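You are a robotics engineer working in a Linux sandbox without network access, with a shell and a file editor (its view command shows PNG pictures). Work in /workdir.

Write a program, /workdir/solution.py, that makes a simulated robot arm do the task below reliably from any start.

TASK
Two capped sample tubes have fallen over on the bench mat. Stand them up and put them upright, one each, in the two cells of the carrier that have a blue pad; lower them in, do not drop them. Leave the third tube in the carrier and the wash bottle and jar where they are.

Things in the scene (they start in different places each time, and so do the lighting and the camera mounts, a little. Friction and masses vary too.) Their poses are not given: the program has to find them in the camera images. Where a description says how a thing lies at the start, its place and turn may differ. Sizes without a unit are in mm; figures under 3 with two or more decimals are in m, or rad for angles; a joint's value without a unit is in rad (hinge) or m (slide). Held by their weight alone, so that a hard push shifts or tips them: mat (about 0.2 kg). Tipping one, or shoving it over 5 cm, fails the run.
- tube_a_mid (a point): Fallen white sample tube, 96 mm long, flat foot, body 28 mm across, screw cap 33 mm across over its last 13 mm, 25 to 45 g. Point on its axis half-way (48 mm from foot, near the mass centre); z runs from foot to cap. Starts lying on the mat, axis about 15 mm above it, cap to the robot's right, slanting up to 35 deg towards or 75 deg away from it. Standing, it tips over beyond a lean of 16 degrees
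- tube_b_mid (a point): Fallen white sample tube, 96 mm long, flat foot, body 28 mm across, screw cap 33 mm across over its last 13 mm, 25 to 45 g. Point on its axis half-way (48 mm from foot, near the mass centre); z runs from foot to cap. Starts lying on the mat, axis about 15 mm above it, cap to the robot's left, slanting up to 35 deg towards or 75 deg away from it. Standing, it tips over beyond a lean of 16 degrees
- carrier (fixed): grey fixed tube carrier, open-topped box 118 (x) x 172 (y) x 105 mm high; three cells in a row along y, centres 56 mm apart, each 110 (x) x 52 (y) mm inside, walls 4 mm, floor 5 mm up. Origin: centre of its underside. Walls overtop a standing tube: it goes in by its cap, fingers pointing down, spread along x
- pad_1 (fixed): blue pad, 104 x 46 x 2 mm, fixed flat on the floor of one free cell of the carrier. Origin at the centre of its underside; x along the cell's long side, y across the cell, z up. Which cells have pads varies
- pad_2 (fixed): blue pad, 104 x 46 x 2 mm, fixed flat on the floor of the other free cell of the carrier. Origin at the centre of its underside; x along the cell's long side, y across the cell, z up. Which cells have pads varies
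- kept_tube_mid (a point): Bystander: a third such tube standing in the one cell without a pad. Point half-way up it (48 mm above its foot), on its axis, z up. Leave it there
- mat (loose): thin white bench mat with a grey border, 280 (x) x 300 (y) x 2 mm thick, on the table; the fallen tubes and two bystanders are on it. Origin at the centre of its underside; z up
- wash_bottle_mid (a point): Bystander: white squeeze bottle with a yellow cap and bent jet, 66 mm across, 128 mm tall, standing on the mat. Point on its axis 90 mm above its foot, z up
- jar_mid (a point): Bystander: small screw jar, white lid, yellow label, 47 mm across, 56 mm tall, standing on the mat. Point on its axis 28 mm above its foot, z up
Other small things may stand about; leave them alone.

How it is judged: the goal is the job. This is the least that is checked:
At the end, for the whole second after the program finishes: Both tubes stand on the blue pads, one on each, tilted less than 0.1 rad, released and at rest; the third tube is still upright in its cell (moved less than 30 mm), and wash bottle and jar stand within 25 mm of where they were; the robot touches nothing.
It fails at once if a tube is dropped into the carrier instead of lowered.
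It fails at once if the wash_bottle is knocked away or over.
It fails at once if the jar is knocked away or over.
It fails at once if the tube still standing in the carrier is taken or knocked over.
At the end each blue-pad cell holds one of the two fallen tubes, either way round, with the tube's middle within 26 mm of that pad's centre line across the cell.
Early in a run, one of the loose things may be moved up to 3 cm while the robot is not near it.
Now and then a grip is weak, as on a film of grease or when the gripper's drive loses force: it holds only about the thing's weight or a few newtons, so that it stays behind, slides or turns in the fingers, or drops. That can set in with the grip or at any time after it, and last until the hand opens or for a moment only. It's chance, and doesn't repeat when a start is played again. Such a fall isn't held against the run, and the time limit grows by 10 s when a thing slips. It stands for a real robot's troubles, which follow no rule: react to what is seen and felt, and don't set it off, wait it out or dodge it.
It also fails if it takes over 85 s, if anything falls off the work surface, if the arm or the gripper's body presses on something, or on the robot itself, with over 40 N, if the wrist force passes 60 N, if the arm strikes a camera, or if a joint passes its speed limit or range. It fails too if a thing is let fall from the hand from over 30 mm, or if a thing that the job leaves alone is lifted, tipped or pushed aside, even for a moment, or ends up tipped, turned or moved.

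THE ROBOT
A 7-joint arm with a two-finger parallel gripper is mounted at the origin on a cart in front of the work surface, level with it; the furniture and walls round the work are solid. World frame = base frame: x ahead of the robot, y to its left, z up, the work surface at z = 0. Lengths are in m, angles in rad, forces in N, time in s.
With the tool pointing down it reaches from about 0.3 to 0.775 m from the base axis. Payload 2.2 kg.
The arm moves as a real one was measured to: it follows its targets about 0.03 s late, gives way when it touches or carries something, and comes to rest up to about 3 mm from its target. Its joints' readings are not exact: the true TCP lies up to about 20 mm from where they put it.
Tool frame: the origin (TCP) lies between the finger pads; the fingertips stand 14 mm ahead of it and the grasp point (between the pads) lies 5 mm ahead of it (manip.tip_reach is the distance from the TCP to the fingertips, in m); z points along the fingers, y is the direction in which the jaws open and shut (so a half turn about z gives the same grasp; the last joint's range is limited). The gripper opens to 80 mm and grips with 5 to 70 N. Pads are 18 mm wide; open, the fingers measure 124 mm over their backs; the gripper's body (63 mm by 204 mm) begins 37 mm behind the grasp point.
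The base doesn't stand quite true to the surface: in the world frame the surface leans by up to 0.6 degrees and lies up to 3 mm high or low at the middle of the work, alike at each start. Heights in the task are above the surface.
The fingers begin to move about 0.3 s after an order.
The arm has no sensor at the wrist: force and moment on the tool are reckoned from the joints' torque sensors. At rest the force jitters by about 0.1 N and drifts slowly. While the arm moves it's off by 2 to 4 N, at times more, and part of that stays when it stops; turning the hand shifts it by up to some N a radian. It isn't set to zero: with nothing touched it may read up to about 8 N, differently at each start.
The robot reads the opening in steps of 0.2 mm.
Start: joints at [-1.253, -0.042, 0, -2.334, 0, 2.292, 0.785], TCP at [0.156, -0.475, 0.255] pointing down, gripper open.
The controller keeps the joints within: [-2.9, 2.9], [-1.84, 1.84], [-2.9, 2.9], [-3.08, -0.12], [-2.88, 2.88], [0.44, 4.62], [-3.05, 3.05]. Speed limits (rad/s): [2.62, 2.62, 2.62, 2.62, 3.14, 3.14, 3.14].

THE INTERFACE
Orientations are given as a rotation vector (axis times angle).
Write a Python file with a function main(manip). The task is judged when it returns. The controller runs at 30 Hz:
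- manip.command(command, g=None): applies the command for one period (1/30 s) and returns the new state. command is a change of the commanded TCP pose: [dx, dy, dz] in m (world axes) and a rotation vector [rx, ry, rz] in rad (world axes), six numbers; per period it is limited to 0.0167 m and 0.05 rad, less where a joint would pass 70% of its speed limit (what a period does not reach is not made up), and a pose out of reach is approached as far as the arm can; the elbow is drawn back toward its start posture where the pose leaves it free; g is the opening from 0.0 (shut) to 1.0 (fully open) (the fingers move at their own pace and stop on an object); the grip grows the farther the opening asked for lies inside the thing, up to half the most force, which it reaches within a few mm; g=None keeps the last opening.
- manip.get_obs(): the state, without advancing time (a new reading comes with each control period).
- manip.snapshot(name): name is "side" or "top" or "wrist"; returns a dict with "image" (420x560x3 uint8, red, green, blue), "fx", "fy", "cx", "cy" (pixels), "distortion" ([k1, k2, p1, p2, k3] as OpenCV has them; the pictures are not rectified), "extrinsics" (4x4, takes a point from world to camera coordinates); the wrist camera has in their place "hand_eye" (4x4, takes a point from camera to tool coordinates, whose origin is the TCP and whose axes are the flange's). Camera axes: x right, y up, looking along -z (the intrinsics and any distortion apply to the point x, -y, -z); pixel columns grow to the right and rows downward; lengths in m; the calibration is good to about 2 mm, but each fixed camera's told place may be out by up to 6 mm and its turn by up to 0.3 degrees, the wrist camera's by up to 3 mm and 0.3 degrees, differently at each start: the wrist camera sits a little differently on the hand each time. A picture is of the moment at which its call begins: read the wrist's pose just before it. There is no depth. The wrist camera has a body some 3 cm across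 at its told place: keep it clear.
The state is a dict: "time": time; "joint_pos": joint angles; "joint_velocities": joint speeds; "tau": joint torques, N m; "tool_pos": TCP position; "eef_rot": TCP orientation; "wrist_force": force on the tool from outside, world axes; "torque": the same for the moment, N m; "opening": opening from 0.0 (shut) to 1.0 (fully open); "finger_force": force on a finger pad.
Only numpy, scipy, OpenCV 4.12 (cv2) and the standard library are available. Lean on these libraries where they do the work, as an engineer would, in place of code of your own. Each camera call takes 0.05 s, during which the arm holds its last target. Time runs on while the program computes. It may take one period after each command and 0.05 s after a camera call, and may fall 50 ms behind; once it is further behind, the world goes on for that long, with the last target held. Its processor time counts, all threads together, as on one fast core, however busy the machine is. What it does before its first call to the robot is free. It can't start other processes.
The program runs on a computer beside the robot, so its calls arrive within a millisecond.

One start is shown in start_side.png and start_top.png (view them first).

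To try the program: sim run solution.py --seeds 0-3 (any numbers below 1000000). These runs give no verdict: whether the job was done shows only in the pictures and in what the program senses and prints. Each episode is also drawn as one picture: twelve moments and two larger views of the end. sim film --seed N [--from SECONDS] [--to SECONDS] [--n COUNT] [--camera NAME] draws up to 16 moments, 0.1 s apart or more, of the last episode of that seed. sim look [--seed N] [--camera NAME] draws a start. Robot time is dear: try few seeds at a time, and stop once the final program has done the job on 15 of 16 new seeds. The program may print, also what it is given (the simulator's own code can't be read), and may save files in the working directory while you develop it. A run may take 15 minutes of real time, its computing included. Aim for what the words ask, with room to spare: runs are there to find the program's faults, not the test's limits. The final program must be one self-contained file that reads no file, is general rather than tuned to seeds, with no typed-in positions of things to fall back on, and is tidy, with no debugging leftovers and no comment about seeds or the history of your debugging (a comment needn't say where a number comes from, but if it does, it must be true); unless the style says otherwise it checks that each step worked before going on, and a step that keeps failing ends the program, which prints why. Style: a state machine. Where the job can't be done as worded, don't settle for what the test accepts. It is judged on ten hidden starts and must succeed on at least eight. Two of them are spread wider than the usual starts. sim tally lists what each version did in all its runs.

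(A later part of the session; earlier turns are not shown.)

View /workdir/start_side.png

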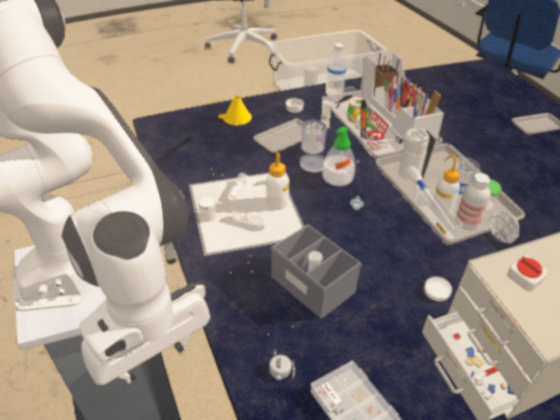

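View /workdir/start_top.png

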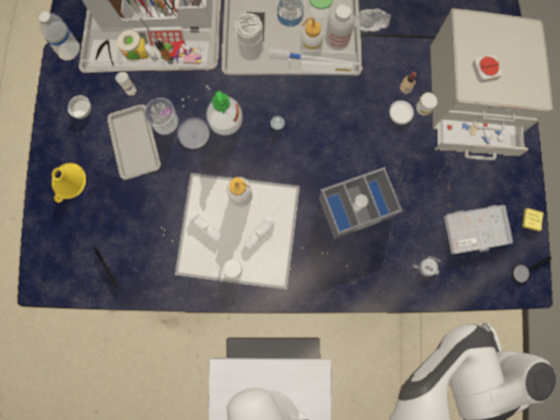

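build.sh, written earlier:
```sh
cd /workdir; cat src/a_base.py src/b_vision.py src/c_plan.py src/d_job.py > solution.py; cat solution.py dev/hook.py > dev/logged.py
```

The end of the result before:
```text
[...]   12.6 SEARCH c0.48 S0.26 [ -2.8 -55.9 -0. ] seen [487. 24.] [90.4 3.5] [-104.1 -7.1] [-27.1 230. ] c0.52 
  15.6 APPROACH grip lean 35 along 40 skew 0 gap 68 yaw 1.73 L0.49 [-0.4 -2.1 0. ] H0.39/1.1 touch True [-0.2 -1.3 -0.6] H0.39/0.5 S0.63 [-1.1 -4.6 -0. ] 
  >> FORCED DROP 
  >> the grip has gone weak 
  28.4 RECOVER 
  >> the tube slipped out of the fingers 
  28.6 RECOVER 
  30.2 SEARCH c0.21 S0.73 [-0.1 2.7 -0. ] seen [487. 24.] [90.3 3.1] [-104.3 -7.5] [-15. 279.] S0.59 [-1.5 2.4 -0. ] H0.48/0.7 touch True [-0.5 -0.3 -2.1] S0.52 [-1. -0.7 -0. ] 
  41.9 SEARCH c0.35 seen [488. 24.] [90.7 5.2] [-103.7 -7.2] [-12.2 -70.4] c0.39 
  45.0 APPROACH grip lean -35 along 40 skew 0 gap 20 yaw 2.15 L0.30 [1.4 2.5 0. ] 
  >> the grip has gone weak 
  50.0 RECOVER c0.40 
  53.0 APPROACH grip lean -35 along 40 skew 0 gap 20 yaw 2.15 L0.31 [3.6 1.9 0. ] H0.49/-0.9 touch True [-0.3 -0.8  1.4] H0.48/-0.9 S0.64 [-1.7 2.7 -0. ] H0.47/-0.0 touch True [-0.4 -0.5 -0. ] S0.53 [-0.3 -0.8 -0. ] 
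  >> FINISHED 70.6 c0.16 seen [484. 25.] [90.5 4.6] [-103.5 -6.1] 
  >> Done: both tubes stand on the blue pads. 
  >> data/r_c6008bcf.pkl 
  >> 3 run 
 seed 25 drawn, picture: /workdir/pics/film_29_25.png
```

```bash
cd /workdir; for s in 9 115; do python3 dev/synth.py $s 7 route | grep -B27 Stopped; done; python3 dev/trace.py data/r_efbb5d0b.pkl 8 11 | grep -v 'F0.0' | head -20
```

```text
 18.9 s  TURN_OVER
[ 0.49  0.36  0.1   1.05 -1.1 ] [0 0 0 0 0 0 0] 0.018 0.038 43 53 [-0.16  0.93  0.59 -2.28 -0.58  3.93  0.36] 2.0
[ 0.49  0.36  0.1   1.05 -1.1 ] [0 0 0 0 0 0 0] 0.039 0.039 0 53 [-0.27  0.99  0.71 -2.31 -0.5   3.88  0.2 ] 2.2
[ 0.49  0.36  0.1   1.05 -1.1 ] [0 0 0 0 0 0 0] 0.039 0.039 0 53 [-0.43  1.14  0.91 -2.34 -0.31  3.82 -0.13] 2.6
[ 0.49  0.36  0.1   1.05 -1.1 ] [0 0 0 0 0 0 0] 0.039 0.039 0 53 [-0.61  1.44  1.19 -2.36  0.13  3.79 -0.8 ] 3.3
[ 0.49  0.36  0.1   1.05 -1.1 ] [0 0 0 0 0 0 0] 0.039 0.039 0 53 [ 0.2   0.51  0.36 -2.19  2.45  2.52 -2.18] 3.5
[ 0.49  0.36  0.1   1.05 -1.1 ] [0 0 0 0 0 0 0] 0.039 0.039 0 53 [ 0.43  0.47  0.13 -2.2   2.45  2.46 -2.08] 3.5
[ 0.49  0.36  0.1   1.05 -1.1 ] [0 0 0 0 0 0 0] 0.039 0.039 0 53 [ 0.56  0.47 -0.   -2.21  2.45  2.42 -2.03] 3.7

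 22.4 s  SET_DOWN
 24.4 s  GRIP_CAP
[ 0.49  0.36  0.14 -1.26  0.  ] [0 0 0 0 0 0 0] -0.015 0.000 1 55 [ 0.82  0.44 -0.19 -1.98  0.12  2.41  2.6 ] 2.3
[ 0.49  0.36  0.14 -1.26  0.  ] [0 0 0 0 0 0 0] -0.018 0.030 2 55 [ 0.64  0.43 -0.   -1.98  0.    2.41  2.68] 2.4
[ 0.49  0.36  0.14 -1.26  0.  ] [0 0 0 0 0 0 0] -0.018 0.030 1 55 [ 0.43  0.44  0.22 -1.98 -0.14  2.41  2.77] 2.6
[ 0.49  0.36  0.14 -1.26  0.  ] [0 0 0 0 0 0 0] -0.018 0.030 1 55 [ 0.23  0.47  0.43 -1.98 -0.28  2.39  2.86] 3.2
[ 0.49  0.36  0.14 -1.26  0.  ] [ 0  0  0  0 -1  1  1] -1.000 0.030 0 55 [ 0.74  1.04 -0.24 -0.94 -2.92  4.33  5.71] 4.1
[ 0.49  0.36  0.14 -1.26  0.  ] [ 0  0  0  0 -1  1  1] -1.000 0.030 0 55 [ 0.74  1.04 -0.25 -0.94 -2.91  4.33  5.71] 4.1
[ 0.49  0.36  0.14 -1.26  0.  ] [ 0  0  0  1 -1  1  1] -1.000 0.030 0 55 [ 0.72  1.03 -0.19 -0.94 -2.97  4.32  5.74] 4.9

[0.49 0.36 0.14 1.88 0.  ] [ 0  0  0  0 -1  1  0] -1.000 0.009 0 39 [ 0.53  1.04  0.26 -0.94 -3.38  4.33  2.79] 2.3
[0.49 0.36 0.14 1.88 0.  ] [ 0  0  0  0 -1  1  0] -1.000 0.030 0 39 [ 0.8   1.06 -0.39 -0.94 -2.78  4.34  2.51] 2.0
[0.49 0.36 0.14 1.88 0.  ] [ 0  0  0  0 -1  1  0] -1.000 0.030 0 39 [ 0.73  1.04 -0.22 -0.93 -2.94  4.33  2.58] 1.9
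[0.49 0.36 0.14 1.88 0.  ] [ 0  0  0  0 -1  1  0] -1.000 0.030 0 39 [ 0.71  1.04 -0.16 -0.93 -2.99  4.32  2.61] 2.0
[0.49 0.36 0.14 1.88 0.  ] [ 0  0  0  0 -1  1  0] -1.000 0.030 0 39 [ 0.68  1.03 -0.1  -0.93 -3.05  4.32  2.64] 2.2
[0.49 0.36 0.14 1.88 0.  ] [ 0  0  0  0 -1  1  0] -1.000 0.030 0 39 [ 0.66  1.03 -0.05 -0.93 -3.1   4.32  2.66] 2.5
[0.49 0.36 0.14 1.88 0.  ] [ 0  0  0  1 -1  1  0] -1.000 0.030 0 39 [ 0.65  1.03 -0.02 -0.93 -3.12  4.32  2.67] 3.1

Stopped: GRIP_CAP has no free way to where it must go.
 16.2 s  TURN_OVER
[ 0.49  0.36  0.1   1.05 -1.1 ] [0 0 0 0 0 0 0] 0.042 0.042 0 56 [-0.08  0.9   0.51 -2.27 -0.61  3.96  0.45] 2.2
[ 0.49  0.36  0.1   1.05 -1.1 ] [0 0 0 0 0 0 0] 0.042 0.042 0 56 [-0.21  0.96  0.64 -2.29 -0.55  3.91  0.3 ] 2.4
[ 0.49  0.36  0.1   1.05 -1.1 ] [0 0 0 0 0 0 0] 0.042 0.042 0 56 [-0.4   1.1   0.87 -2.33 -0.36  3.83 -0.06] 2.8
[ 0.49  0.36  0.1   1.05 -1.1 ] [0 0 0 0 0 0 0] 0.042 0.042 0 56 [-0.61  1.44  1.19 -2.36  0.13  3.79 -0.8 ] 3.5
[ 0.49  0.36  0.1   1.05 -1.1 ] [0 0 0 0 0 0 0] 0.042 0.042 0 56 [ 0.23  0.5   0.33 -2.19  2.45  2.51 -2.16] 3.7
[ 0.49  0.36  0.1   1.05 -1.1 ] [0 0 0 0 0 0 0] 0.042 0.042 0 56 [ 0.45  0.47  0.11 -2.21  2.45  2.45 -2.07] 3.8
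[ 0.49  0.36  0.1   1.05 -1.1 ] [0 0 0 0 0 0 0] 0.042 0.042 0 56 [ 0.58  0.47 -0.02 -2.21  2.45  2.42 -2.03] 3.9

 19.7 s  SET_DOWN
 21.8 s  GRIP_CAP
[0.49 0.36 0.14 1.47 0.  ] [0 0 0 0 0 1 0] -1.000 0.017 0 37 [ 0.84  1.07 -0.47 -0.95 -2.71  4.35  2.9 ] 3.0
[0.49 0.36 0.14 1.47 0.  ] [ 0  0  0  0 -1  1  1] -1.000 0.032 0 37 [ 0.78  1.05 -0.33 -0.94 -2.84  4.34  2.96] 2.1
[0.49 0.36 0.14 1.47 0.  ] [ 0  0  0  0 -1  1  1] -1.000 0.032 0 37 [ 0.79  1.05 -0.35 -0.94 -2.81  4.34  2.94] 1.9
[0.49 0.36 0.14 1.47 0.  ] [ 0  0  0  0 -1  1  1] -1.000 0.032 0 37 [ 0.75  1.04 -0.27 -0.94 -2.89  4.33  2.98] 2.0
[0.49 0.36 0.14 1.47 0.  ] [ 0  0  0  0 -1  1  1] -1.000 0.032 0 37 [ 0.72  1.04 -0.2  -0.93 -2.96  4.33  3.01] 2.2
[0.49 0.36 0.14 1.47 0.  ] [ 0  0  0  0 -1  1  1] -1.000 0.032 0 37 [ 0.7   1.03 -0.14 -0.93 -3.02  4.32  3.04] 2.5
[0.49 0.36 0.14 1.47 0.  ] [ 0  0  0  1 -1  1  1] -1.000 0.032 0 37 [ 0.64  1.54 -0.09  0.   -3.05  4.74  3.1 ] 3.0

[ 0.49  0.36  0.14 -1.68  0.  ] [0 0 0 0 0 0 1] -1.000 0.000 0 59 [ 0.84  0.44 -0.21 -1.98  0.13  2.41  3.01] 2.6
[ 0.49  0.36  0.14 -1.68  0.  ] [0 0 0 0 0 0 1] -1.000 0.032 0 59 [ 0.68  0.43 -0.04 -1.98  0.03  2.41  3.08] 2.7
[ 0.49  0.36  0.14 -1.68  0.  ] [0 0 0 0 0 0 1] -1.000 0.032 0 59 [ 0.49  0.43  0.16 -1.98 -0.1   2.41  3.16] 3.0
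[ 0.49  0.36  0.14 -1.68  0.  ] [0 0 0 0 0 0 1] -1.000 0.032 0 59 [ 0.28  0.46  0.37 -1.98 -0.24  2.4   3.26] 3.8
[ 0.49  0.36  0.14 -1.68  0.  ] [ 0  0  0  0 -1  1  1] -1.000 0.032 0 59 [ 0.76  1.04 -0.29 -0.94 -2.87  4.33  6.11] 4.6
[ 0.49  0.36  0.14 -1.68  0.  ] [ 0  0  0  0 -1  1  1] -1.000 0.032 0 59 [ 0.77  1.04 -0.3  -0.94 -2.87  4.33  6.11] 4.4
[ 0.49  0.36  0.14 -1.68  0.  ] [ 0  0  0  1 -1  1  1] -1.000 0.032 0 59 [ 0.64  1.54 -0.25  0.   -2.89  4.74  6.24] 5.5

Stopped: GRIP_CAP has no free way to where it must go.
9.49 PICK_U [498.2 -24.3  20.3] [ 0.4 -1.1  0.9] [-2.9 -3.7  2.2] w44.3 F0.3
9.53 PICK_U [498.2 -24.3  20.3] [ 0.4 -1.1  0.9] [-3.  -3.7  2.3] w41.1 F0.2
9.56 PICK_U [498.2 -24.3  20.3] [ 0.4 -1.1  0.9] [-3.  -3.7  2.2] w37.6 F0.3
9.59 PICK_U [498.2 -24.3  20.3] [ 0.4 -1.1  0.9] [-3.  -3.8  2.4] w34.4 F0.6
9.62 PICK_U [498.2 -24.3  20.3] [ 0.4 -1.1  0.9] [-3.  -3.8  2.4] w31.2 F3.1
9.66 PICK_U [498.2 -24.3  20.3] [ 0.4 -1.1  0.9] [-3.  -3.7  2.4] w29.0 F31.0
9.69 PICK_U [498.2 -24.3  20.3] [ 0.4 -1.1  0.9] [-2.4 -3.7  2.4] w26.7 F27.3
9.72 PICK_U [498.2 -24.3  20.3] [ 0.4 -1.1  1. ] [-3.  -3.6  2.4] w27.0 F11.0
9.76 PICK_U [498.2 -24.3  20.3] [ 0.4 -1.1  1. ] [-3.1 -3.7  2.3] w27.2 F3.5
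9.79 PICK_U [498.2 -24.3  20.3] [ 0.4 -1.1  1. ] [-3.  -3.7  2.3] w27.2 F1.7
9.82 PICK_U [498.2 -24.3  20.3] [ 0.4 -1.1  0.9] [-3.  -3.7  2.3] w27.2 F1.4
9.86 PICK_U [498.2 -24.3  20.3] [ 0.4 -1.1  0.9] [-3.  -3.7  2.4] w27.2 F1.3
9.89 PICK_U [498.2 -24.3  20.3] [ 0.4 -1.1  0.9] [-3.  -3.6  2.4] w27.2 F1.3
9.93 PICK_U [498.2 -24.3  20.3] [ 0.4 -1.1  0.9] [-2.9 -3.9  2.3] w27.2 F1.3
9.96 PICK_U [498.2 -24.3  20.3] [ 0.3 -1.1  0.9] [-2.8 -3.8  2.3] w27.2 F1.3
9.99 PICK_U [498.2 -24.3  20.3] [ 0.4 -1.1  0.9] [-3.  -3.8  2.3] w27.2 F1.3
10.03 PICK_U [498.2 -24.3  20.3] [ 0.3 -1.1  0.9] [-2.9 -3.7  2.5] w27.2 F1.3
10.06 PICK_U [498.2 -24.3  20.3] [ 0.3 -1.2  0.9] [-3.  -3.7  2.3] w27.2 F1.3
10.09 PICK_U [498.2 -24.3  20.3] [ 0.3 -1.2  0.9] [-2.9 -3.8  2.3] w27.2 F1.3
10.12 PICK_U [498.2 -24.3  20.3] [ 0.3 -1.2  0.9] [-2.9 -3.8  2.3] w27.2 F1.3
```

```bash
cd /workdir; python3 - <<'E'
import sys;sys.path.insert(0,'dev');from ed import F
f=F('c_plan.py')
f.r("-2.8, -2.3, 1.35","-2.8, -1.7, 1.35").r("-0.9, 2.3, 3.4","-0.9, 1.7, 3.0")
f.cut("            paths = predict(joints, [start, *arch(start, goals, 0.25)","            if np.isfinite(total",'''            paths = predict(joints, [start, *arch(start, goals, 0.22), away, raised_to(away, 0.17)])
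            gap = self.gaps(paths, shape)[paths.arrivals[-4]:].min(0)
            crosses_carrier = inside(paths.hands, carrier, CARRIER_HALF + 0.02).any(0)
            total = (costs[batch] + paths.times[-1] + paths.strain + crowding(gap - LEAST_GAP)
                     + 1.5 * crosses_carrier)  # a tube dropped in there is out of reach
''')
f.r("2 * (lean < 10) + 0.02 * abs(skew)\n","2 * (lean < 10) + 0.02 * abs(skew)\n                             + 20 * abs(along)\n").w()
f=F('d_job.py')
f.cut("    def must_travel","    def viewpoints",'''    def must_travel(self, *choices):
        """Takes the first choice of goals with a way to it, straightening the wrist if need be."""
        if any(self.travel(goals) for goals in choices):
            return
        above = np.tile(raised_to(self.arm.hand, 0.22)[:3], (7, 1))
        self.travel(hand_pose(above, self.arm.hand[3] + np.linspace(-2.4, 2.4, 7), 0))
        if not any(self.travel(goals) for goals in choices):
            raise Abort(f"{self.state.name} has no free way to where it must go")

''')
f.r('''"no firm grip on the tube", State.INSPECT)''','''"no firm grip on the tube", self.regrip())''').r('''            return State.GRIP_CAP if self.tube.axis[2] > 0.5 else State.INSPECT
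        if arm.holding:''','''            return self.regrip()
        if arm.holding:''')
f.r("    def just_lifted",'''    def regrip(self):
        """The state in which to try again for a tube that is probably still where it was."""
        if self.tube.standing:
            return State.GRIP_CAP
        return State.INSPECT if self.askew else State.APPROACH

    def just_lifted''')
f.r("self.tube.axis[2] > 0.5","self.tube.standing")
f.cut("        self.lost_at.append(arm.hand[:3]","def main",'''        place, left_behind = arm.hand[:3], self.just_lifted(arm.hand)
        arm.release(max(arm.jaws, RELEASE_OPENING))
        if arm.hand[2] < 0.2:
            arm.move([backed_off(arm.hand, RETREAT)], force_limit=np.inf)
        if left_behind:
            return self.regrip()
        self.lost_at.append(place)
        return State.CHECK_CELLS if self.over_carrier(place) else State.SEARCH


''').w()
F('b_vision.py').r("    @property\n    def yaw","    @property\n    def standing(self):\n        return self.axis[2] > 0.5\n\n    @property\n    def yaw").w()
F('c_plan.py').r("tube.axis[2] > 0.5","tube.standing").w()
E
sh dev/build.sh; timeout 400 python3 dev/synth.py 0 140 | grep  'Stopped\|^ok\| 7 (';timeout 600 python3 dev/synth.py 1000 1150 | grep  'Stopped\|^ok\| 7 ('; sed -n '/^class Job/,$p' src/d_job.py
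```

```text
61 77.1 7 (-32 11 sk40 gap24) (8 13 sk0 gap58) (15 13 sk0 gap53) (32 11 sk40 gap32) (25 13 sk0 gap30) ok
ok 105 105 [46.3  49.3  62.46 77.1 ]
1029 30.9 2 (32 13 sk0 gap31) none none none none Stopped: APPROACH keeps failing: there is no room to grip this tube.
1065 31.8 2 none (25 13 sk0 gap44) none none none none Stopped: APPROACH keeps failing: there is no room to grip this tube.
1096 31.5 2 none (32 13 sk0 gap37) none none none none Stopped: APPROACH keeps failing: there is no room to grip this tube.
1107 29.1 2 (-45 40 sk0 gap20) none none none none Stopped: APPROACH keeps failing: there is no room to grip this tube.
1117 35.0 2 none (32 13 sk0 gap61) none none none none Stopped: APPROACH keeps failing: there is no room to grip this tube.
ok 145 150 [46.24 48.7  57.7  68.5 ]
class Job:
    """One method per state; each checks its own result and returns the next state."""
    MAX_SETBACKS = 4

    def __init__(self, manip):
        top, side = View(manip.snapshot("top")), View(manip.snapshot("side"))
        self.hand_eye = manip.snapshot("wrist")["hand_eye"]
        mat, carrier = find_mat(top), find_carrier(top)
        if mat is None or carrier is None:
            raise Abort("the top camera does not show both the mat and the carrier")
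        self.scene = Calibration(mat, carrier)
        self.obstacles = Obstacles(top, side, mat, carrier)
        self.obstacles.rebuild(carrier, [])
        self.planner = Planner(self.obstacles, self.hand_eye[:3, 3])
        self.arm = Arm(manip, self.scene)
        self.state, self.setbacks = State.READ_CARRIER, Counter()
        self.empty_cells = []  # padded cells that still need a tube; the first is served next
        self.lost_at = []      # where tubes have got away
        self.tube = None       # the tube being worked on, as last seen on the bench
        self.others = []       # other loose tubes
        self.held = None       # the tube in the fingers, in the tool frame
        self.goal = None       # hand pose at which the next grip or release takes place
        self.gripped_at = None  # hand pose at which the held tube was gripped
        self.askew = False     # whether the jaws met the tube at a slant
        self.upright = True    # whether the held tube is to be set down standing or lying
        self.lowered = False   # whether a tube has just been lowered into the next cell
        self.exit = []         # waypoints that take the open fingers clear of a tube

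    def run(self):
        while self.state is not State.DONE:
            print(f"{self.arm.obs['time']:5.1f} s  {self.state.name}")
            try:
                self.state = getattr(self, self.state.name.lower())()
            except Dropped:
                self.state = self.setback("the tube slipped out of the fingers", State.RECOVER)
            except Slipping:
                self.state = self.setback("the grip has gone weak", State.RECOVER)
            except Blocked:
                self.state = self.setback("the hand met an obstacle", State.RECOVER)

    def setback(self, reason, next_state):
        print(f"         {reason}")
        self.setbacks[self.state] += 1
        if self.setbacks[self.state] >= self.MAX_SETBACKS:
            raise Abort(f"{self.state.name} keeps failing: {reason}")
        return next_state

    # Steps that several states share

    def travel(self, goals):
        """Goes round the obstacles to the handiest of the goals. Says whether there was a way."""
        def worth_stopping(hand):
            return self.just_lifted(hand) or (self.state is State.CARRY and not self.over_carrier(hand))

        arm = self.arm
        shape = self.planner.shape(max(arm.jaws, arm.opening), self.held if arm.holding else None)
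        route = self.planner.route(arm.true_joints, [arm.hand, *self.exit], goals, shape)
        if route is None:
            return False
        lead, self.exit = self.exit, []
        waypoints, speeds = route
        arm.move(lead + waypoints, [CLOSE_SPEED] * len(lead) + speeds, 25, worth_stopping)
        arm.settle()
        return True

    def regrip(self):
        """The state in which to try again for a tube that is probably still where it was."""
        if self.tube.standing:
            return State.GRIP_CAP
        return State.INSPECT if self.askew else State.APPROACH

    def just_lifted(self, hand):
        return self.gripped_at is not None and np.linalg.norm(hand - self.gripped_at) < 0.04

    def over_carrier(self, hand):
        return inside(hand, self.scene.carrier, CARRIER_HALF + 0.04)

    def must_travel(self, *choices):
        """Takes the first choice of goals with a way to it, straightening the wrist if need be."""
        if any(self.travel(goals) for goals in choices):
            return
        above = np.tile(raised_to(self.arm.hand, 0.22)[:3], (7, 1))
        self.travel(hand_pose(above, self.arm.hand[3] + np.linspace(-2.4, 2.4, 7), 0))
        if not any(self.travel(goals) for goals in choices):
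            raise Abort(f"{self.state.name} has no free way to where it must go")

    def viewpoints(self, point, distances, yaws, pitches=(-0.3,)):
        """Hand poses from which the wrist camera has a point just above its picture's middle."""
        return np.array([hand_holding(apply(self.hand_eye, np.array([[0, 0.07, -1]]) * distance)[0],
                                      point, yaw, pitch)
                         for distance, yaw, pitch in product(distances, yaws, pitches)])

    def over_cell(self, height):
        """Hand pose that holds the tube upright in the next cell with its foot at that height."""
        mid = cell_centre(self.scene.carrier, self.empty_cells[0], height + TUBE_HALF)
        yaw = min(cell_yaws(self.scene.carrier), key=lambda yaw: abs(yaw - self.arm.hand[3]))
        return hand_holding(self.held.mid, mid, yaw, self.held.upright_pitch)

    def grip_has_moved(self):
        """Compares the tube in the fingers with what is believed of it, and updates the belief."""
        slipped = find_slip(self.arm.look_in_hand(), self.held, self.arm.on_cap, self.arm.was_weak)
        self.held = slipped or self.held
        return slipped is not None

    def loose_tubes(self, view, centre):
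        """The tubes, lying or standing, in a picture from high above a point of the bench."""
        def is_free(points):
            return ((self.obstacles.clearance(points * [1, 1, 0]) > 0.008)
                    & (self.obstacles.to_bench_edge[self.obstacles.index(points)[1:]] > 0.01))

        self.obstacles.rebuild(self.scene.carrier, [])
        tubes = [tube for tube in find_lying_tubes(view, self.scene.mat, centre, 0.2, 6)
                 if tube.quality > FAINT_FIT and is_free(tube.mid)]
        if self.lost_at:
            mids = level_grid((*centre[:2], TUBE_HALF), 0.15, 0.003)
            standing = fit_standing_tube(view, mids[is_free(mids)])
            if standing.quality > SURPRISE_FIT:
                tubes.insert(0, standing)
        return tubes[:len(self.empty_cells)]

    # States

    def read_carrier(self):
        """Measures the carrier from above and notes which cells have pads."""
        carrier = self.scene.carrier
        distance = 0.27 + 0.03 * self.setbacks[self.state]
        self.must_travel(self.viewpoints(cell_centre(carrier, 0, CARRIER_TOP), [distance], [carrier[2]]))
        view, recognised = self.arm.look(Calibration.CARRIER)
        self.empty_cells = find_padded_cells(view, self.scene.carrier)
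        if not recognised or len(self.empty_cells) != 2:
            return self.setback("no carrier with two blue pads in sight", State.READ_CARRIER)
        return State.SEARCH

    def search(self):
        """Looks for a tube: where one got away, on the mat, and then all over the bench."""
        mat = self.scene.mat * [1, 1, 0]
        for place in [*self.lost_at[-1:], mat, *0.53 * heading(np.array([-0.1, -0.65, 0.6]))]:
            bearing, reach = np.arctan2(place[1], place[0]), np.hypot(*place[:2])
            centre = np.clip(reach, 0.42, 0.66) * heading(bearing)
            self.arm.jaws = self.arm.jaws if self.exit else MAX_OPENING
            if not self.travel(self.viewpoints(centre, [0.42], [0 if place is mat else bearing])):
                continue
            view, recognised = self.arm.look(Calibration.MAT)
            if place is mat:
                if not recognised:
                    self.scene.doubt_mat()
                    view, _ = self.arm.look(Calibration.MAT)
                self.obstacles.locate_bystanders(view, self.scene.mat)
            if self.obstacles.jar is None:
                return self.setback("the wash bottle and the jar are not both in sight", State.SEARCH)
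            tubes = self.loose_tubes(view, centre)
            if tubes:
                self.tube, *self.others = tubes + [t for t in self.others if not view.sees(t.mid)]
                return State.GRIP_CAP if self.tube.standing else State.INSPECT
        raise Abort("a tube is missing: it is neither in sight on the bench nor upright on a pad")

    def inspect(self):
        """Takes a close look at a lying tube, to be sure which end is its cap, and plans the grip."""
        self.obstacles.rebuild(self.scene.carrier, self.others)
        self.arm.jaws = MAX_OPENING
        for distance in (0.23, 0.27, 0.31):
            yaws = self.arm.hand[3] + np.array([-0.6, 0, 0.6])
            goals = self.viewpoints(self.tube.mid, [distance], yaws, (-0.15, 0.1))
            goals = goals[self.planner.hand_gap(goals, self.planner.shape(MAX_OPENING)) > GOOD_GAP]
            if len(goals) and self.travel(goals):
                break
        view, _ = self.arm.look(Calibration.MAT)
        self.tube = find_lying_tubes(view, self.scene.mat, self.tube.mid, 0.045, 2)[0]
        if self.tube.quality < FAINT_FIT:
            return self.setback("no tube is seen here from close by", State.SEARCH)
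        return State.APPROACH

    def approach(self):
        """Brings the open hand in line with a grip, and measures the tube once more from there."""
        grip = self.planner.grasp(self.arm.true_joints, self.arm.hand, self.tube)
        if grip is None:
            self.tube, *self.others = *self.others, self.tube
            return self.setback("there is no room to grip this tube", State.INSPECT)
        self.held, self.askew, self.arm.jaws = grip.held, grip.askew, grip.opening
        self.must_travel(backed_off(grip.hand, APPROACH))
        view, _ = self.arm.look(Calibration.MAT)
        seen = fit_lying_tube(view, self.tube.mid, self.tube.yaw)
        turn = wrap(seen.yaw - self.tube.yaw)
        if seen.quality < FAINT_FIT or np.linalg.norm(seen.mid - self.tube.mid) > 0.009 or abs(turn) > 0.1:
            return self.setback("the tube is not where it was", State.INSPECT)
        self.goal = hand_holding(self.tube.seen_from(hand_frame(grip.hand)).mid, seen.mid,
                                 grip.hand[3] + turn, grip.hand[4])
        return State.PICK_UP

    def pick_up(self):
        """Grips the lying tube."""
        self.arm.move([backed_off(self.goal, APPROACH / 2), self.goal])
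        self.gripped_at = self.goal
        self.exit = [shifted(backed_off(self.goal, APPROACH / 2), 0.005 * UP),
                     backed_off(self.goal, APPROACH)]
        if not self.arm.grip():
            self.arm.release(PICK_OPENING)
            return self.setback("no firm grip on the tube", self.regrip())
        return State.TURN_OVER

    def turn_over(self):
        """Takes the tube to just above a roomy place: upright if the grip allows, else lying."""
        arm, scene = self.arm, self.scene
        jammed = self.askew and arm.opening > 2 * BODY_RADIUS
        can_stand = self.planner.can_stand(self.held) and not jammed
        can_lie = abs(self.held.upright_pitch) > 0.9
        for self.upright in [True] * int(can_stand) + [False] * int(can_lie):
            self.goal = self.planner.set_down(arm.true_joints, arm.hand, self.held, scene.mat,
                                              scene.carrier, self.upright)
            if self.goal is not None and self.travel(shifted(self.goal, 0.04 * UP)):
                if self.upright and self.grip_has_moved():
                    return self.setback("the tube has moved in the fingers", State.TURN_OVER)
                return State.SET_DOWN
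        raise Abort("there is no free place to set the tube down")

    def set_down(self):
        """Lowers the tube onto the bench and lets go once it rests there as planned."""
        self.tube = self.held.seen_from(np.linalg.inv(hand_frame(self.goal)))
        felt = self.arm.touch_down(self.goal)
        if self.upright and self.grip_has_moved():
            seen = self.held.seen_from(np.linalg.inv(self.arm.tool))
            resting = seen.axis[2] > np.cos(0.15) and seen.mid[2] < self.tube.mid[2] + 0.005
        else:
            resting = felt or not self.arm.firm  # a weak grip lets the tube slide unfelt
        if not resting:
            self.exit = [shifted(self.goal, 0.04 * UP)]
            return self.setback("the tube does not rest squarely on the bench", State.TURN_OVER)
        self.arm.release(PICK_OPENING)
        self.exit = [backed_off(self.goal, RETREAT)]
        if not self.upright:
            return self.setback("the tube had to be laid down for a better grip", State.INSPECT)
        return State.GRIP_CAP

    def grip_cap(self):
        """Grips the standing tube by its cap, with the jaws in line with the carrier's cells."""
        mid = np.r_[self.tube.mid[:2],
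                    TUBE_HALF + MAT_TOP * inside(self.tube.mid, self.scene.mat, MAT_HALF)]
        self.arm.jaws = CAP_OPENING
        self.obstacles.rebuild(self.scene.carrier, [self.tube, *self.others])
        cell = cell_centre(self.scene.carrier, self.empty_cells[0], PAD_TOP + TUBE_HALF)
        grips = self.planner.cap_grips(self.arm.true_joints, self.arm.hand, mid, cell, self.scene.carrier)
        self.must_travel(*shifted(grips, 0.055 * UP))
        self.obstacles.rebuild(self.scene.carrier, self.others)
        view, _ = self.arm.look()
        self.tube = fit_standing_tube(view, level_grid(mid, 0.02, 0.001).reshape(-1, 3))
        if self.tube.quality < SURE_FIT:
            self.lost_at.append(mid)
            return self.setback("the tube is not standing", State.SEARCH)
        self.gripped_at = self.goal = hand_pose(self.tube.mid + CAP_GRIP * UP, self.arm.hand[3], 0)
        self.arm.move([shifted(self.goal, 0.03 * UP), self.goal])
        self.exit = [shifted(self.goal, 0.055 * UP)]
        if not (self.arm.grip() and self.arm.on_cap):
            self.arm.release(CAP_OPENING)
            return self.setback("no firm grip on the cap", State.GRIP_CAP)
        self.held = self.tube.seen_from(self.arm.tool)
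        self.held.mid[1], self.askew = 0, False
        return State.CARRY

    def carry(self):
        """Takes the tube to just above its cell, and checks the grip and the carrier's place."""
        self.must_travel(self.over_cell(CARRIER_TOP + 0.025))
        _, recognised = self.arm.look(Calibration.CARRIER)
        if self.grip_has_moved() and abs(self.held.upright_pitch) > 0.15:
            return self.setback("the tube has turned in the fingers", State.TURN_OVER)
        if not recognised:
            return self.setback("the carrier's rim is not recognised", State.CARRY)
        return State.INSERT

    def insert(self):
        """Lowers the tube onto the pad and lets go once it stands there."""
        self.goal = self.over_cell(PAD_TOP)
        self.arm.move([self.over_cell(CARRIER_TOP + 0.012)])
        if not self.arm.touch_down(self.goal):
            print("         the hand is lower than the pad allows, so the tube has slid up on it")
        self.arm.release(RELEASE_OPENING)
        self.exit, self.lowered = [shifted(self.goal, 0.06 * UP)], True
        return State.CHECK_CELLS

    def check_cells(self):
        """Strikes off the cell in which the tube is seen standing."""
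        carrier = self.scene.carrier
        above = cell_centre(carrier, self.empty_cells[0], CARRIER_TOP)
        distance = 0.19 + 0.02 * self.setbacks[self.state]
        self.must_travel(self.viewpoints(above, [distance], cell_yaws(carrier), [-0.2]))
        view, _ = self.arm.look(Calibration.CARRIER)
        floor = lattice(np.linspace(-0.04, 0.04, 65), np.linspace(-0.011, 0.011, 19), [0])
        lowered, self.lowered = self.lowered, False
        for cell in self.empty_cells[:1] if lowered else self.empty_cells:
            mids = apply(flat_frame(carrier), floor + (0, cell * CELL_PITCH, PAD_TOP + TUBE_HALF))
            if fit_standing_tube(view, mids).quality > (SURE_FIT if lowered else SURPRISE_FIT):
                self.empty_cells.remove(cell)
                self.setbacks.clear()
                self.lost_at = [tube.mid for tube in self.others
                                if not inside(tube.mid, self.scene.mat, MAT_HALF)]
                return State.SEARCH if self.empty_cells else State.DONE
        self.lowered = lowered
        return self.setback("the tube is not seen standing on a pad",
                            State.CHECK_CELLS if lowered else State.SEARCH)

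    def recover(self):
        """Draws back after a bump or a drop; puts down a tube that is still in the fingers."""
        arm = self.arm
        self.exit = []
        if arm.holding and self.just_lifted(arm.hand):
            arm.move([self.gripped_at], 0.08)
            arm.release(PICK_OPENING)
            self.exit = [backed_off(arm.hand, RETREAT)]
            return self.regrip()
        if arm.holding:
            clear = CARRIER_TOP + 0.125 if self.over_carrier(arm.hand) else 0.13
            arm.move([raised_to(arm.hand, clear)], force_limit=np.inf)
            self.grip_has_moved()
            return State.TURN_OVER
        place, left_behind = arm.hand[:3], self.just_lifted(arm.hand)
        arm.release(max(arm.jaws, RELEASE_OPENING))
        if arm.hand[2] < 0.2:
            arm.move([backed_off(arm.hand, RETREAT)], force_limit=np.inf)
        if left_behind:
            return self.regrip()
        self.lost_at.append(place)
        return State.CHECK_CELLS if self.over_carrier(place) else State.SEARCH


def main(manip):
    try:
        Job(manip).run()
        print("Done: both tubes stand on the blue pads.")
    except Abort as reason:
        print(f"Stopped: {reason}.")
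```

```bash
cd /workdir && wc -l src/*.py && cat src/d_job.py
```

```bash
cd /workdir && cat src/a_base.py src/c_plan.py
```

```bash
cd /workdir && cat src/b_vision.py; cat dev/hook.py dev/build.sh
```

```text
  166 src/a_base.py
  504 src/b_vision.py
  366 src/c_plan.py
  498 src/d_job.py
 1534 total
# ---------------------------------------------------------------- the arm

class Abort(Exception):
    """The job cannot go on."""


class Dropped(Exception):
    """The tube has left the fingers."""


class Slipping(Exception):
    """The grip has gone weak at a place where it is best to stop."""


class Blocked(Exception):
    """The hand has met something where it expected free space."""


class Arm:
    """Moves the hand in the bench frame while watching the grip and the force."""

    def __init__(self, manip, calibration):
        self.manip, self.calibration = manip, calibration
        self.obs = manip.get_obs()
        self.target = link_frames(self.joints)[7]  # the controller's, in the robot's own reckoning
        tool = self.tool
        self.hand = hand_pose(tool[:3, 3] + GRASP_AHEAD * tool[:3, 2],
                              np.arctan2(tool[1, 0], tool[0, 0]), 0)
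        self.jaws, self.holding = MAX_OPENING, False
        self.finger_forces = deque([0], maxlen=3)
        self.was_weak = False  # at any time during the present grip

    @property
    def joints(self):
        return np.asarray(self.obs["joint_pos"])

    @property
    def true_joints(self):
        return follow(self.joints, hand_frame(self.hand), 0)

    @property
    def tool(self):
        return self.calibration.tool(self.joints)

    @property
    def opening(self):
        return self.obs["opening"] * MAX_OPENING

    @property
    def on_cap(self):
        return self.opening > 2 * BODY_RADIUS + 0.001

    @property
    def firm(self):
        return max(self.finger_forces) > FIRM_GRIP

    @property
    def force(self):
        return np.asarray(self.obs["wrist_force"])

    def target_for(self, hand):
        return link_frames(self.joints)[7] @ np.linalg.inv(self.tool) @ hand_frame(hand)

    def step(self, change=np.zeros(6)):
        self.obs = self.manip.command(change, self.jaws / MAX_OPENING)
        self.finger_forces.append(self.obs["finger_force"])
        self.was_weak = self.holding and (self.was_weak or not self.firm)
        self.target[:3, 3] += change[:3]
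        self.target[:3, :3] = Rotation.from_rotvec(change[3:]).as_matrix() @ self.target[:3, :3]
        if self.holding and self.opening < 0.021:
            self.holding = False
            raise Dropped

    def wait(self, seconds):
        for _ in range(round(seconds / PERIOD)):
            self.step()

    def move(self, waypoints, speeds=CLOSE_SPEED, force_limit=12, stop_if_weak=lambda hand: False):
        """Follows straight lines through the waypoints, with rounded corners."""
        path = predict(self.true_joints, [self.hand, *waypoints], speeds)
        ticks = np.arange(-6, path.times[-1, 0] / PERIOD + 8) * PERIOD
        hands = np.array([np.interp(ticks, path.times[:, 0], row) for row in path.hands[:, 0].T])
        hands = uniform_filter1d(hands, 13, mode="nearest")  # one period of the arm's own sway
        recalibrated = difference(self.target_for(self.hand), self.target)
        start_force, clock, pace = self.force, ticks[0], 1.0
        while clock < ticks[-2] - PERIOD / 2:
            if pace < 1 or (self.holding and not self.firm and stop_if_weak(self.hand)):
                pace -= 0.17
            if pace <= 0:
                raise Slipping
            clock += pace * PERIOD
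            self.hand = np.array([np.interp(clock, ticks, row) for row in hands])
            fading = np.clip(1 - 2 * clock / ticks[-1], 0, 1)
            self.step(difference(self.target_for(self.hand), self.target) - fading * recalibrated)
            if np.linalg.norm(self.force - start_force) > force_limit:
                raise Blocked

    def settle(self):
        """Lets the arm come to rest, and makes up any motion that the controller has dropped."""
        for _ in range(3):
            self.wait(0.1)
            reached = link_frames(self.joints)[7]
            if np.linalg.norm(difference(self.target, reached) / np.repeat([0.009, 0.04], 3)) < 1:
                return
            self.wait(0.3)
            self.target = link_frames(self.joints)[7]
            self.move([self.hand])
        raise Abort("the arm does not reach its target")

    def touch_down(self, hand):
        """Lowers the held tube to about the given pose. Says whether it was felt to land."""
        self.move([shifted(hand, 0.011 * UP)])
        forces, creep = [], -0.018 * PERIOD * UP
        while self.hand[2] > hand[2] - 0.010:
            self.hand = shifted(self.hand, creep)
            self.step(np.r_[creep, 0, 0, 0])
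            forces.append(self.force[2])
            if len(forces) > 4 and min(forces[-2:]) > np.median(forces[-16:-3]) + 3.5:
                return True
        return False

    def grip(self):
        """Shuts the fingers and says whether they hold something as wide as a tube, firmly."""
        self.jaws = 0.012
        self.wait(0.4)
        openings = [self.opening]
        while len(openings) < 45 and (len(openings) < 4 or np.ptp(openings[-4:]) > 0.0003):
            self.step()
            openings.append(self.opening)
        self.holding = BODY_RADIUS - 0.002 < self.opening / 2 < CAP_RADIUS + 0.004 and self.firm
        return self.holding

    def release(self, opening):
        self.jaws, self.holding = opening, False
        for _ in range(45):
            self.step()
            if self.opening > opening - 0.004:
                return
        raise Abort("the fingers do not open")

    def look(self, *landmarks):
        """A wrist View in the bench frame, and whether one of the landmarks confirms its pose."""
        self.obs = self.manip.get_obs()
        return self.calibration.register(self.manip.snapshot("wrist"), self.joints, landmarks)

    def look_in_hand(self):
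        """A wrist View in the tool frame."""
        shot = self.manip.snapshot("wrist")
        return View(shot, self.calibration.mount(shot["hand_eye"]))


# ---------------------------------------------------------------- the state machine

class State(Enum):
    READ_CARRIER = auto()
    SEARCH = auto()
    INSPECT = auto()
    APPROACH = auto()
    PICK_UP = auto()
    TURN_OVER = auto()
    SET_DOWN = auto()
    GRIP_CAP = auto()
    CARRY = auto()
    INSERT = auto()
    CHECK_CELLS = auto()
    RECOVER = auto()
    DONE = auto()


class Job:
    """One method per state; each checks its own result and returns the next state."""
    MAX_SETBACKS = 4

    def __init__(self, manip):
        top, side = View(manip.snapshot("top")), View(manip.snapshot("side"))
        self.hand_eye = manip.snapshot("wrist")["hand_eye"]
        mat, carrier = find_mat(top), find_carrier(top)
        if mat is None or carrier is None:
            raise Abort("the top camera does not show both the mat and the carrier")
        self.scene = Calibration(mat, carrier)
        self.obstacles = Obstacles(top, side, mat, carrier)
        self.obstacles.rebuild(carrier, [])
        self.planner = Planner(self.obstacles, self.hand_eye[:3, 3])
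        self.arm = Arm(manip, self.scene)
        self.state, self.setbacks = State.READ_CARRIER, Counter()
        self.empty_cells = []  # padded cells that still need a tube; the first is served next
        self.lost_at = []      # where tubes have got away
        self.tube = None       # the tube being worked on, as last seen on the bench
        self.others = []       # other loose tubes
        self.held = None       # the tube in the fingers, in the tool frame
        self.goal = None       # hand pose at which the next grip or release takes place
        self.gripped_at = None  # hand pose at which the held tube was gripped
        self.askew = False     # whether the jaws met the tube at a slant
        self.upright = True    # whether the held tube is to be set down standing or lying
        self.lowered = False   # whether a tube has just been lowered into the next cell
        self.exit = []         # waypoints that take the open fingers clear of a tube

    def run(self):
        while self.state is not State.DONE:
            print(f"{self.arm.obs['time']:5.1f} s  {self.state.name}")
            try:
                self.state = getattr(self, self.state.name.lower())()
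            except Dropped:
                self.state = self.setback("the tube slipped out of the fingers", State.RECOVER)
            except Slipping:
                self.state = self.setback("the grip has gone weak", State.RECOVER)
            except Blocked:
                self.state = self.setback("the hand met an obstacle", State.RECOVER)

    def setback(self, reason, next_state):
        print(f"         {reason}")
        self.setbacks[self.state] += 1
        if self.setbacks[self.state] >= self.MAX_SETBACKS:
            raise Abort(f"{self.state.name} keeps failing: {reason}")
        return next_state

    # Steps that several states share

    def travel(self, goals):
        """Goes round the obstacles to the handiest of the goals. Says whether there was a way."""
        def worth_stopping(hand):
            return self.just_lifted(hand) or (self.state is State.CARRY and not self.over_carrier(hand))

        arm = self.arm
        shape = self.planner.shape(max(arm.jaws, arm.opening), self.held if arm.holding else None)
        route = self.planner.route(arm.true_joints, [arm.hand, *self.exit], goals, shape)
        if route is None:
            return False
        lead, self.exit = self.exit, []
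        waypoints, speeds = route
        arm.move(lead + waypoints, [CLOSE_SPEED] * len(lead) + speeds, 25, worth_stopping)
        arm.settle()
        return True

    def regrip(self):
        """The state in which to try again for a tube that is probably still where it was."""
        if self.tube.standing:
            return State.GRIP_CAP
        return State.INSPECT if self.askew else State.APPROACH

    def just_lifted(self, hand):
        return self.gripped_at is not None and np.linalg.norm(hand - self.gripped_at) < 0.04

    def over_carrier(self, hand):
        return inside(hand, self.scene.carrier, CARRIER_HALF + 0.04)

    def must_travel(self, *choices):
        """Takes the first choice of goals with a way to it, straightening the wrist if need be."""
        if any(self.travel(goals) for goals in choices):
            return
        above = np.tile(raised_to(self.arm.hand, 0.22)[:3], (7, 1))
        self.travel(hand_pose(above, self.arm.hand[3] + np.linspace(-2.4, 2.4, 7), 0))
        if not any(self.travel(goals) for goals in choices):
            raise Abort(f"{self.state.name} has no free way to where it must go")

    def viewpoints(self, point, distances, yaws, pitches=(-0.3,)):
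        """Hand poses from which the wrist camera has a point just above its picture's middle."""
        return np.array([hand_holding(apply(self.hand_eye, np.array([[0, 0.07, -1]]) * distance)[0],
                                      point, yaw, pitch)
                         for distance, yaw, pitch in product(distances, yaws, pitches)])

    def over_cell(self, height):
        """Hand pose that holds the tube upright in the next cell with its foot at that height."""
        mid = cell_centre(self.scene.carrier, self.empty_cells[0], height + TUBE_HALF)
        yaw = min(cell_yaws(self.scene.carrier), key=lambda yaw: abs(yaw - self.arm.hand[3]))
        return hand_holding(self.held.mid, mid, yaw, self.held.upright_pitch)

    def grip_has_moved(self):
        """Compares the tube in the fingers with what is believed of it, and updates the belief."""
        slipped = find_slip(self.arm.look_in_hand(), self.held, self.arm.on_cap, self.arm.was_weak)
        self.held = slipped or self.held
        return slipped is not None

    def loose_tubes(self, view, centre):
        """The tubes, lying or standing, in a picture from high above a point of the bench."""
        def is_free(points):
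            return ((self.obstacles.clearance(points * [1, 1, 0]) > 0.008)
                    & (self.obstacles.to_bench_edge[self.obstacles.index(points)[1:]] > 0.01))

        self.obstacles.rebuild(self.scene.carrier, [])
        tubes = [tube for tube in find_lying_tubes(view, self.scene.mat, centre, 0.2, 6)
                 if tube.quality > FAINT_FIT and is_free(tube.mid)]
        if self.lost_at:
            mids = level_grid((*centre[:2], TUBE_HALF), 0.15, 0.003)
            standing = fit_standing_tube(view, mids[is_free(mids)])
            if standing.quality > SURPRISE_FIT:
                tubes.insert(0, standing)
        return tubes[:len(self.empty_cells)]

    # States

    def read_carrier(self):
        """Measures the carrier from above and notes which cells have pads."""
        carrier = self.scene.carrier
        distance = 0.27 + 0.03 * self.setbacks[self.state]
        self.must_travel(self.viewpoints(cell_centre(carrier, 0, CARRIER_TOP), [distance], [carrier[2]]))
        view, recognised = self.arm.look(Calibration.CARRIER)
        self.empty_cells = find_padded_cells(view, self.scene.carrier)
        if not recognised or len(self.empty_cells) != 2:
            return self.setback("no carrier with two blue pads in sight", State.READ_CARRIER)
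        return State.SEARCH

    def search(self):
        """Looks for a tube: where one got away, on the mat, and then all over the bench."""
        mat = self.scene.mat * [1, 1, 0]
        for place in [*self.lost_at[-1:], mat, *0.53 * heading(np.array([-0.1, -0.65, 0.6]))]:
            bearing, reach = np.arctan2(place[1], place[0]), np.hypot(*place[:2])
            centre = np.clip(reach, 0.42, 0.66) * heading(bearing)
            self.arm.jaws = self.arm.jaws if self.exit else MAX_OPENING
            if not self.travel(self.viewpoints(centre, [0.42], [0 if place is mat else bearing])):
                continue
            view, recognised = self.arm.look(Calibration.MAT)
            if place is mat:
                if not recognised:
                    self.scene.doubt_mat()
                    view, _ = self.arm.look(Calibration.MAT)
                self.obstacles.locate_bystanders(view, self.scene.mat)
            if self.obstacles.jar is None:
                return self.setback("the wash bottle and the jar are not both in sight", State.SEARCH)
            tubes = self.loose_tubes(view, centre)
            if tubes:
                self.tube, *self.others = tubes + [t for t in self.others if not view.sees(t.mid)]
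                return State.GRIP_CAP if self.tube.standing else State.INSPECT
        raise Abort("a tube is missing: it is neither in sight on the bench nor upright on a pad")

    def inspect(self):
        """Takes a close look at a lying tube, to be sure which end is its cap, and plans the grip."""
        self.obstacles.rebuild(self.scene.carrier, self.others)
        self.arm.jaws = MAX_OPENING
        for distance in (0.23, 0.27, 0.31):
            yaws = self.arm.hand[3] + np.array([-0.6, 0, 0.6])
            goals = self.viewpoints(self.tube.mid, [distance], yaws, (-0.15, 0.1))
            goals = goals[self.planner.hand_gap(goals, self.planner.shape(MAX_OPENING)) > GOOD_GAP]
            if len(goals) and self.travel(goals):
                break
        view, _ = self.arm.look(Calibration.MAT)
        self.tube = find_lying_tubes(view, self.scene.mat, self.tube.mid, 0.045, 2)[0]
        if self.tube.quality < FAINT_FIT:
            return self.setback("no tube is seen here from close by", State.SEARCH)
        return State.APPROACH

    def approach(self):
        """Brings the open hand in line with a grip, and measures the tube once more from there."""
        grip = self.planner.grasp(self.arm.true_joints, self.arm.hand, self.tube)
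        if grip is None:
            self.tube, *self.others = *self.others, self.tube
            return self.setback("there is no room to grip this tube", State.INSPECT)
        self.held, self.askew, self.arm.jaws = grip.held, grip.askew, grip.opening
        self.must_travel(backed_off(grip.hand, APPROACH))
        view, _ = self.arm.look(Calibration.MAT)
        seen = fit_lying_tube(view, self.tube.mid, self.tube.yaw)
        turn = wrap(seen.yaw - self.tube.yaw)
        if seen.quality < FAINT_FIT or np.linalg.norm(seen.mid - self.tube.mid) > 0.009 or abs(turn) > 0.1:
            return self.setback("the tube is not where it was", State.INSPECT)
        self.goal = hand_holding(self.tube.seen_from(hand_frame(grip.hand)).mid, seen.mid,
                                 grip.hand[3] + turn, grip.hand[4])
        return State.PICK_UP

    def pick_up(self):
        """Grips the lying tube."""
        self.arm.move([backed_off(self.goal, APPROACH / 2), self.goal])
        self.gripped_at = self.goal
        self.exit = [shifted(backed_off(self.goal, APPROACH / 2), 0.005 * UP),
                     backed_off(self.goal, APPROACH)]
        if not self.arm.grip():
            self.arm.release(PICK_OPENING)
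            return self.setback("no firm grip on the tube", self.regrip())
        return State.TURN_OVER

    def turn_over(self):
        """Takes the tube to just above a roomy place: upright if the grip allows, else lying."""
        arm, scene = self.arm, self.scene
        jammed = self.askew and arm.opening > 2 * BODY_RADIUS
        can_stand = self.planner.can_stand(self.held) and not jammed
        can_lie = abs(self.held.upright_pitch) > 0.9
        for self.upright in [True] * int(can_stand) + [False] * int(can_lie):
            self.goal = self.planner.set_down(arm.true_joints, arm.hand, self.held, scene.mat,
                                              scene.carrier, self.upright)
            if self.goal is not None and self.travel(shifted(self.goal, 0.04 * UP)):
                if self.upright and self.grip_has_moved():
                    return self.setback("the tube has moved in the fingers", State.TURN_OVER)
                return State.SET_DOWN
        raise Abort("there is no free place to set the tube down")

    def set_down(self):
        """Lowers the tube onto the bench and lets go once it rests there as planned."""
        self.tube = self.held.seen_from(np.linalg.inv(hand_frame(self.goal)))
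        felt = self.arm.touch_down(self.goal)
        if self.upright and self.grip_has_moved():
            seen = self.held.seen_from(np.linalg.inv(self.arm.tool))
            resting = seen.axis[2] > np.cos(0.15) and seen.mid[2] < self.tube.mid[2] + 0.005
        else:
            resting = felt or not self.arm.firm  # a weak grip lets the tube slide unfelt
        if not resting:
            self.exit = [shifted(self.goal, 0.04 * UP)]
            return self.setback("the tube does not rest squarely on the bench", State.TURN_OVER)
        self.arm.release(PICK_OPENING)
        self.exit = [backed_off(self.goal, RETREAT)]
        if not self.upright:
            return self.setback("the tube had to be laid down for a better grip", State.INSPECT)
        return State.GRIP_CAP

    def grip_cap(self):
        """Grips the standing tube by its cap, with the jaws in line with the carrier's cells."""
        mid = np.r_[self.tube.mid[:2],
                    TUBE_HALF + MAT_TOP * inside(self.tube.mid, self.scene.mat, MAT_HALF)]
        self.arm.jaws = CAP_OPENING
        self.obstacles.rebuild(self.scene.carrier, [self.tube, *self.others])
        cell = cell_centre(self.scene.carrier, self.empty_cells[0], PAD_TOP + TUBE_HALF)
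        grips = self.planner.cap_grips(self.arm.true_joints, self.arm.hand, mid, cell, self.scene.carrier)
        self.must_travel(*shifted(grips, 0.055 * UP))
        self.obstacles.rebuild(self.scene.carrier, self.others)
        view, _ = self.arm.look()
        self.tube = fit_standing_tube(view, level_grid(mid, 0.02, 0.001).reshape(-1, 3))
        if self.tube.quality < SURE_FIT:
            self.lost_at.append(mid)
            return self.setback("the tube is not standing", State.SEARCH)
        self.gripped_at = self.goal = hand_pose(self.tube.mid + CAP_GRIP * UP, self.arm.hand[3], 0)
        self.arm.move([shifted(self.goal, 0.03 * UP), self.goal])
        self.exit = [shifted(self.goal, 0.055 * UP)]
        if not (self.arm.grip() and self.arm.on_cap):
            self.arm.release(CAP_OPENING)
            return self.setback("no firm grip on the cap", State.GRIP_CAP)
        self.held = self.tube.seen_from(self.arm.tool)
        self.held.mid[1], self.askew = 0, False
        return State.CARRY

    def carry(self):
        """Takes the tube to just above its cell, and checks the grip and the carrier's place."""
        self.must_travel(self.over_cell(CARRIER_TOP + 0.025))
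        _, recognised = self.arm.look(Calibration.CARRIER)
        if self.grip_has_moved() and abs(self.held.upright_pitch) > 0.15:
            return self.setback("the tube has turned in the fingers", State.TURN_OVER)
        if not recognised:
            return self.setback("the carrier's rim is not recognised", State.CARRY)
        return State.INSERT

    def insert(self):
        """Lowers the tube onto the pad and lets go once it stands there."""
        self.goal = self.over_cell(PAD_TOP)
        self.arm.move([self.over_cell(CARRIER_TOP + 0.012)])
        if not self.arm.touch_down(self.goal):
            print("         the hand is lower than the pad allows, so the tube has slid up on it")
        self.arm.release(RELEASE_OPENING)
        self.exit, self.lowered = [shifted(self.goal, 0.06 * UP)], True
        return State.CHECK_CELLS

    def check_cells(self):
        """Strikes off the cell in which the tube is seen standing."""
        carrier = self.scene.carrier
        above = cell_centre(carrier, self.empty_cells[0], CARRIER_TOP)
        distance = 0.19 + 0.02 * self.setbacks[self.state]
        self.must_travel(self.viewpoints(above, [distance], cell_yaws(carrier), [-0.2]))
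        view, _ = self.arm.look(Calibration.CARRIER)
        floor = lattice(np.linspace(-0.04, 0.04, 65), np.linspace(-0.011, 0.011, 19), [0])
        lowered, self.lowered = self.lowered, False
        for cell in self.empty_cells[:1] if lowered else self.empty_cells:
            mids = apply(flat_frame(carrier), floor + (0, cell * CELL_PITCH, PAD_TOP + TUBE_HALF))
            if fit_standing_tube(view, mids).quality > (SURE_FIT if lowered else SURPRISE_FIT):
                self.empty_cells.remove(cell)
                self.setbacks.clear()
                self.lost_at = [tube.mid for tube in self.others
                                if not inside(tube.mid, self.scene.mat, MAT_HALF)]
                return State.SEARCH if self.empty_cells else State.DONE
        self.lowered = lowered
        return self.setback("the tube is not seen standing on a pad",
                            State.CHECK_CELLS if lowered else State.SEARCH)

    def recover(self):
        """Draws back after a bump or a drop; puts down a tube that is still in the fingers."""
        arm = self.arm
        self.exit = []
        if arm.holding and self.just_lifted(arm.hand):
            arm.move([self.gripped_at], 0.08)
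            arm.release(PICK_OPENING)
            self.exit = [backed_off(arm.hand, RETREAT)]
            return self.regrip()
        if arm.holding:
            clear = CARRIER_TOP + 0.125 if self.over_carrier(arm.hand) else 0.13
            arm.move([raised_to(arm.hand, clear)], force_limit=np.inf)
            self.grip_has_moved()
            return State.TURN_OVER
        place, left_behind = arm.hand[:3], self.just_lifted(arm.hand)
        arm.release(max(arm.jaws, RELEASE_OPENING))
        if arm.hand[2] < 0.2:
            arm.move([backed_off(arm.hand, RETREAT)], force_limit=np.inf)
        if left_behind:
            return self.regrip()
        self.lost_at.append(place)
        return State.CHECK_CELLS if self.over_carrier(place) else State.SEARCH


def main(manip):
    try:
        Job(manip).run()
        print("Done: both tubes stand on the blue pads.")
    except Abort as reason:
        print(f"Stopped: {reason}.")
```

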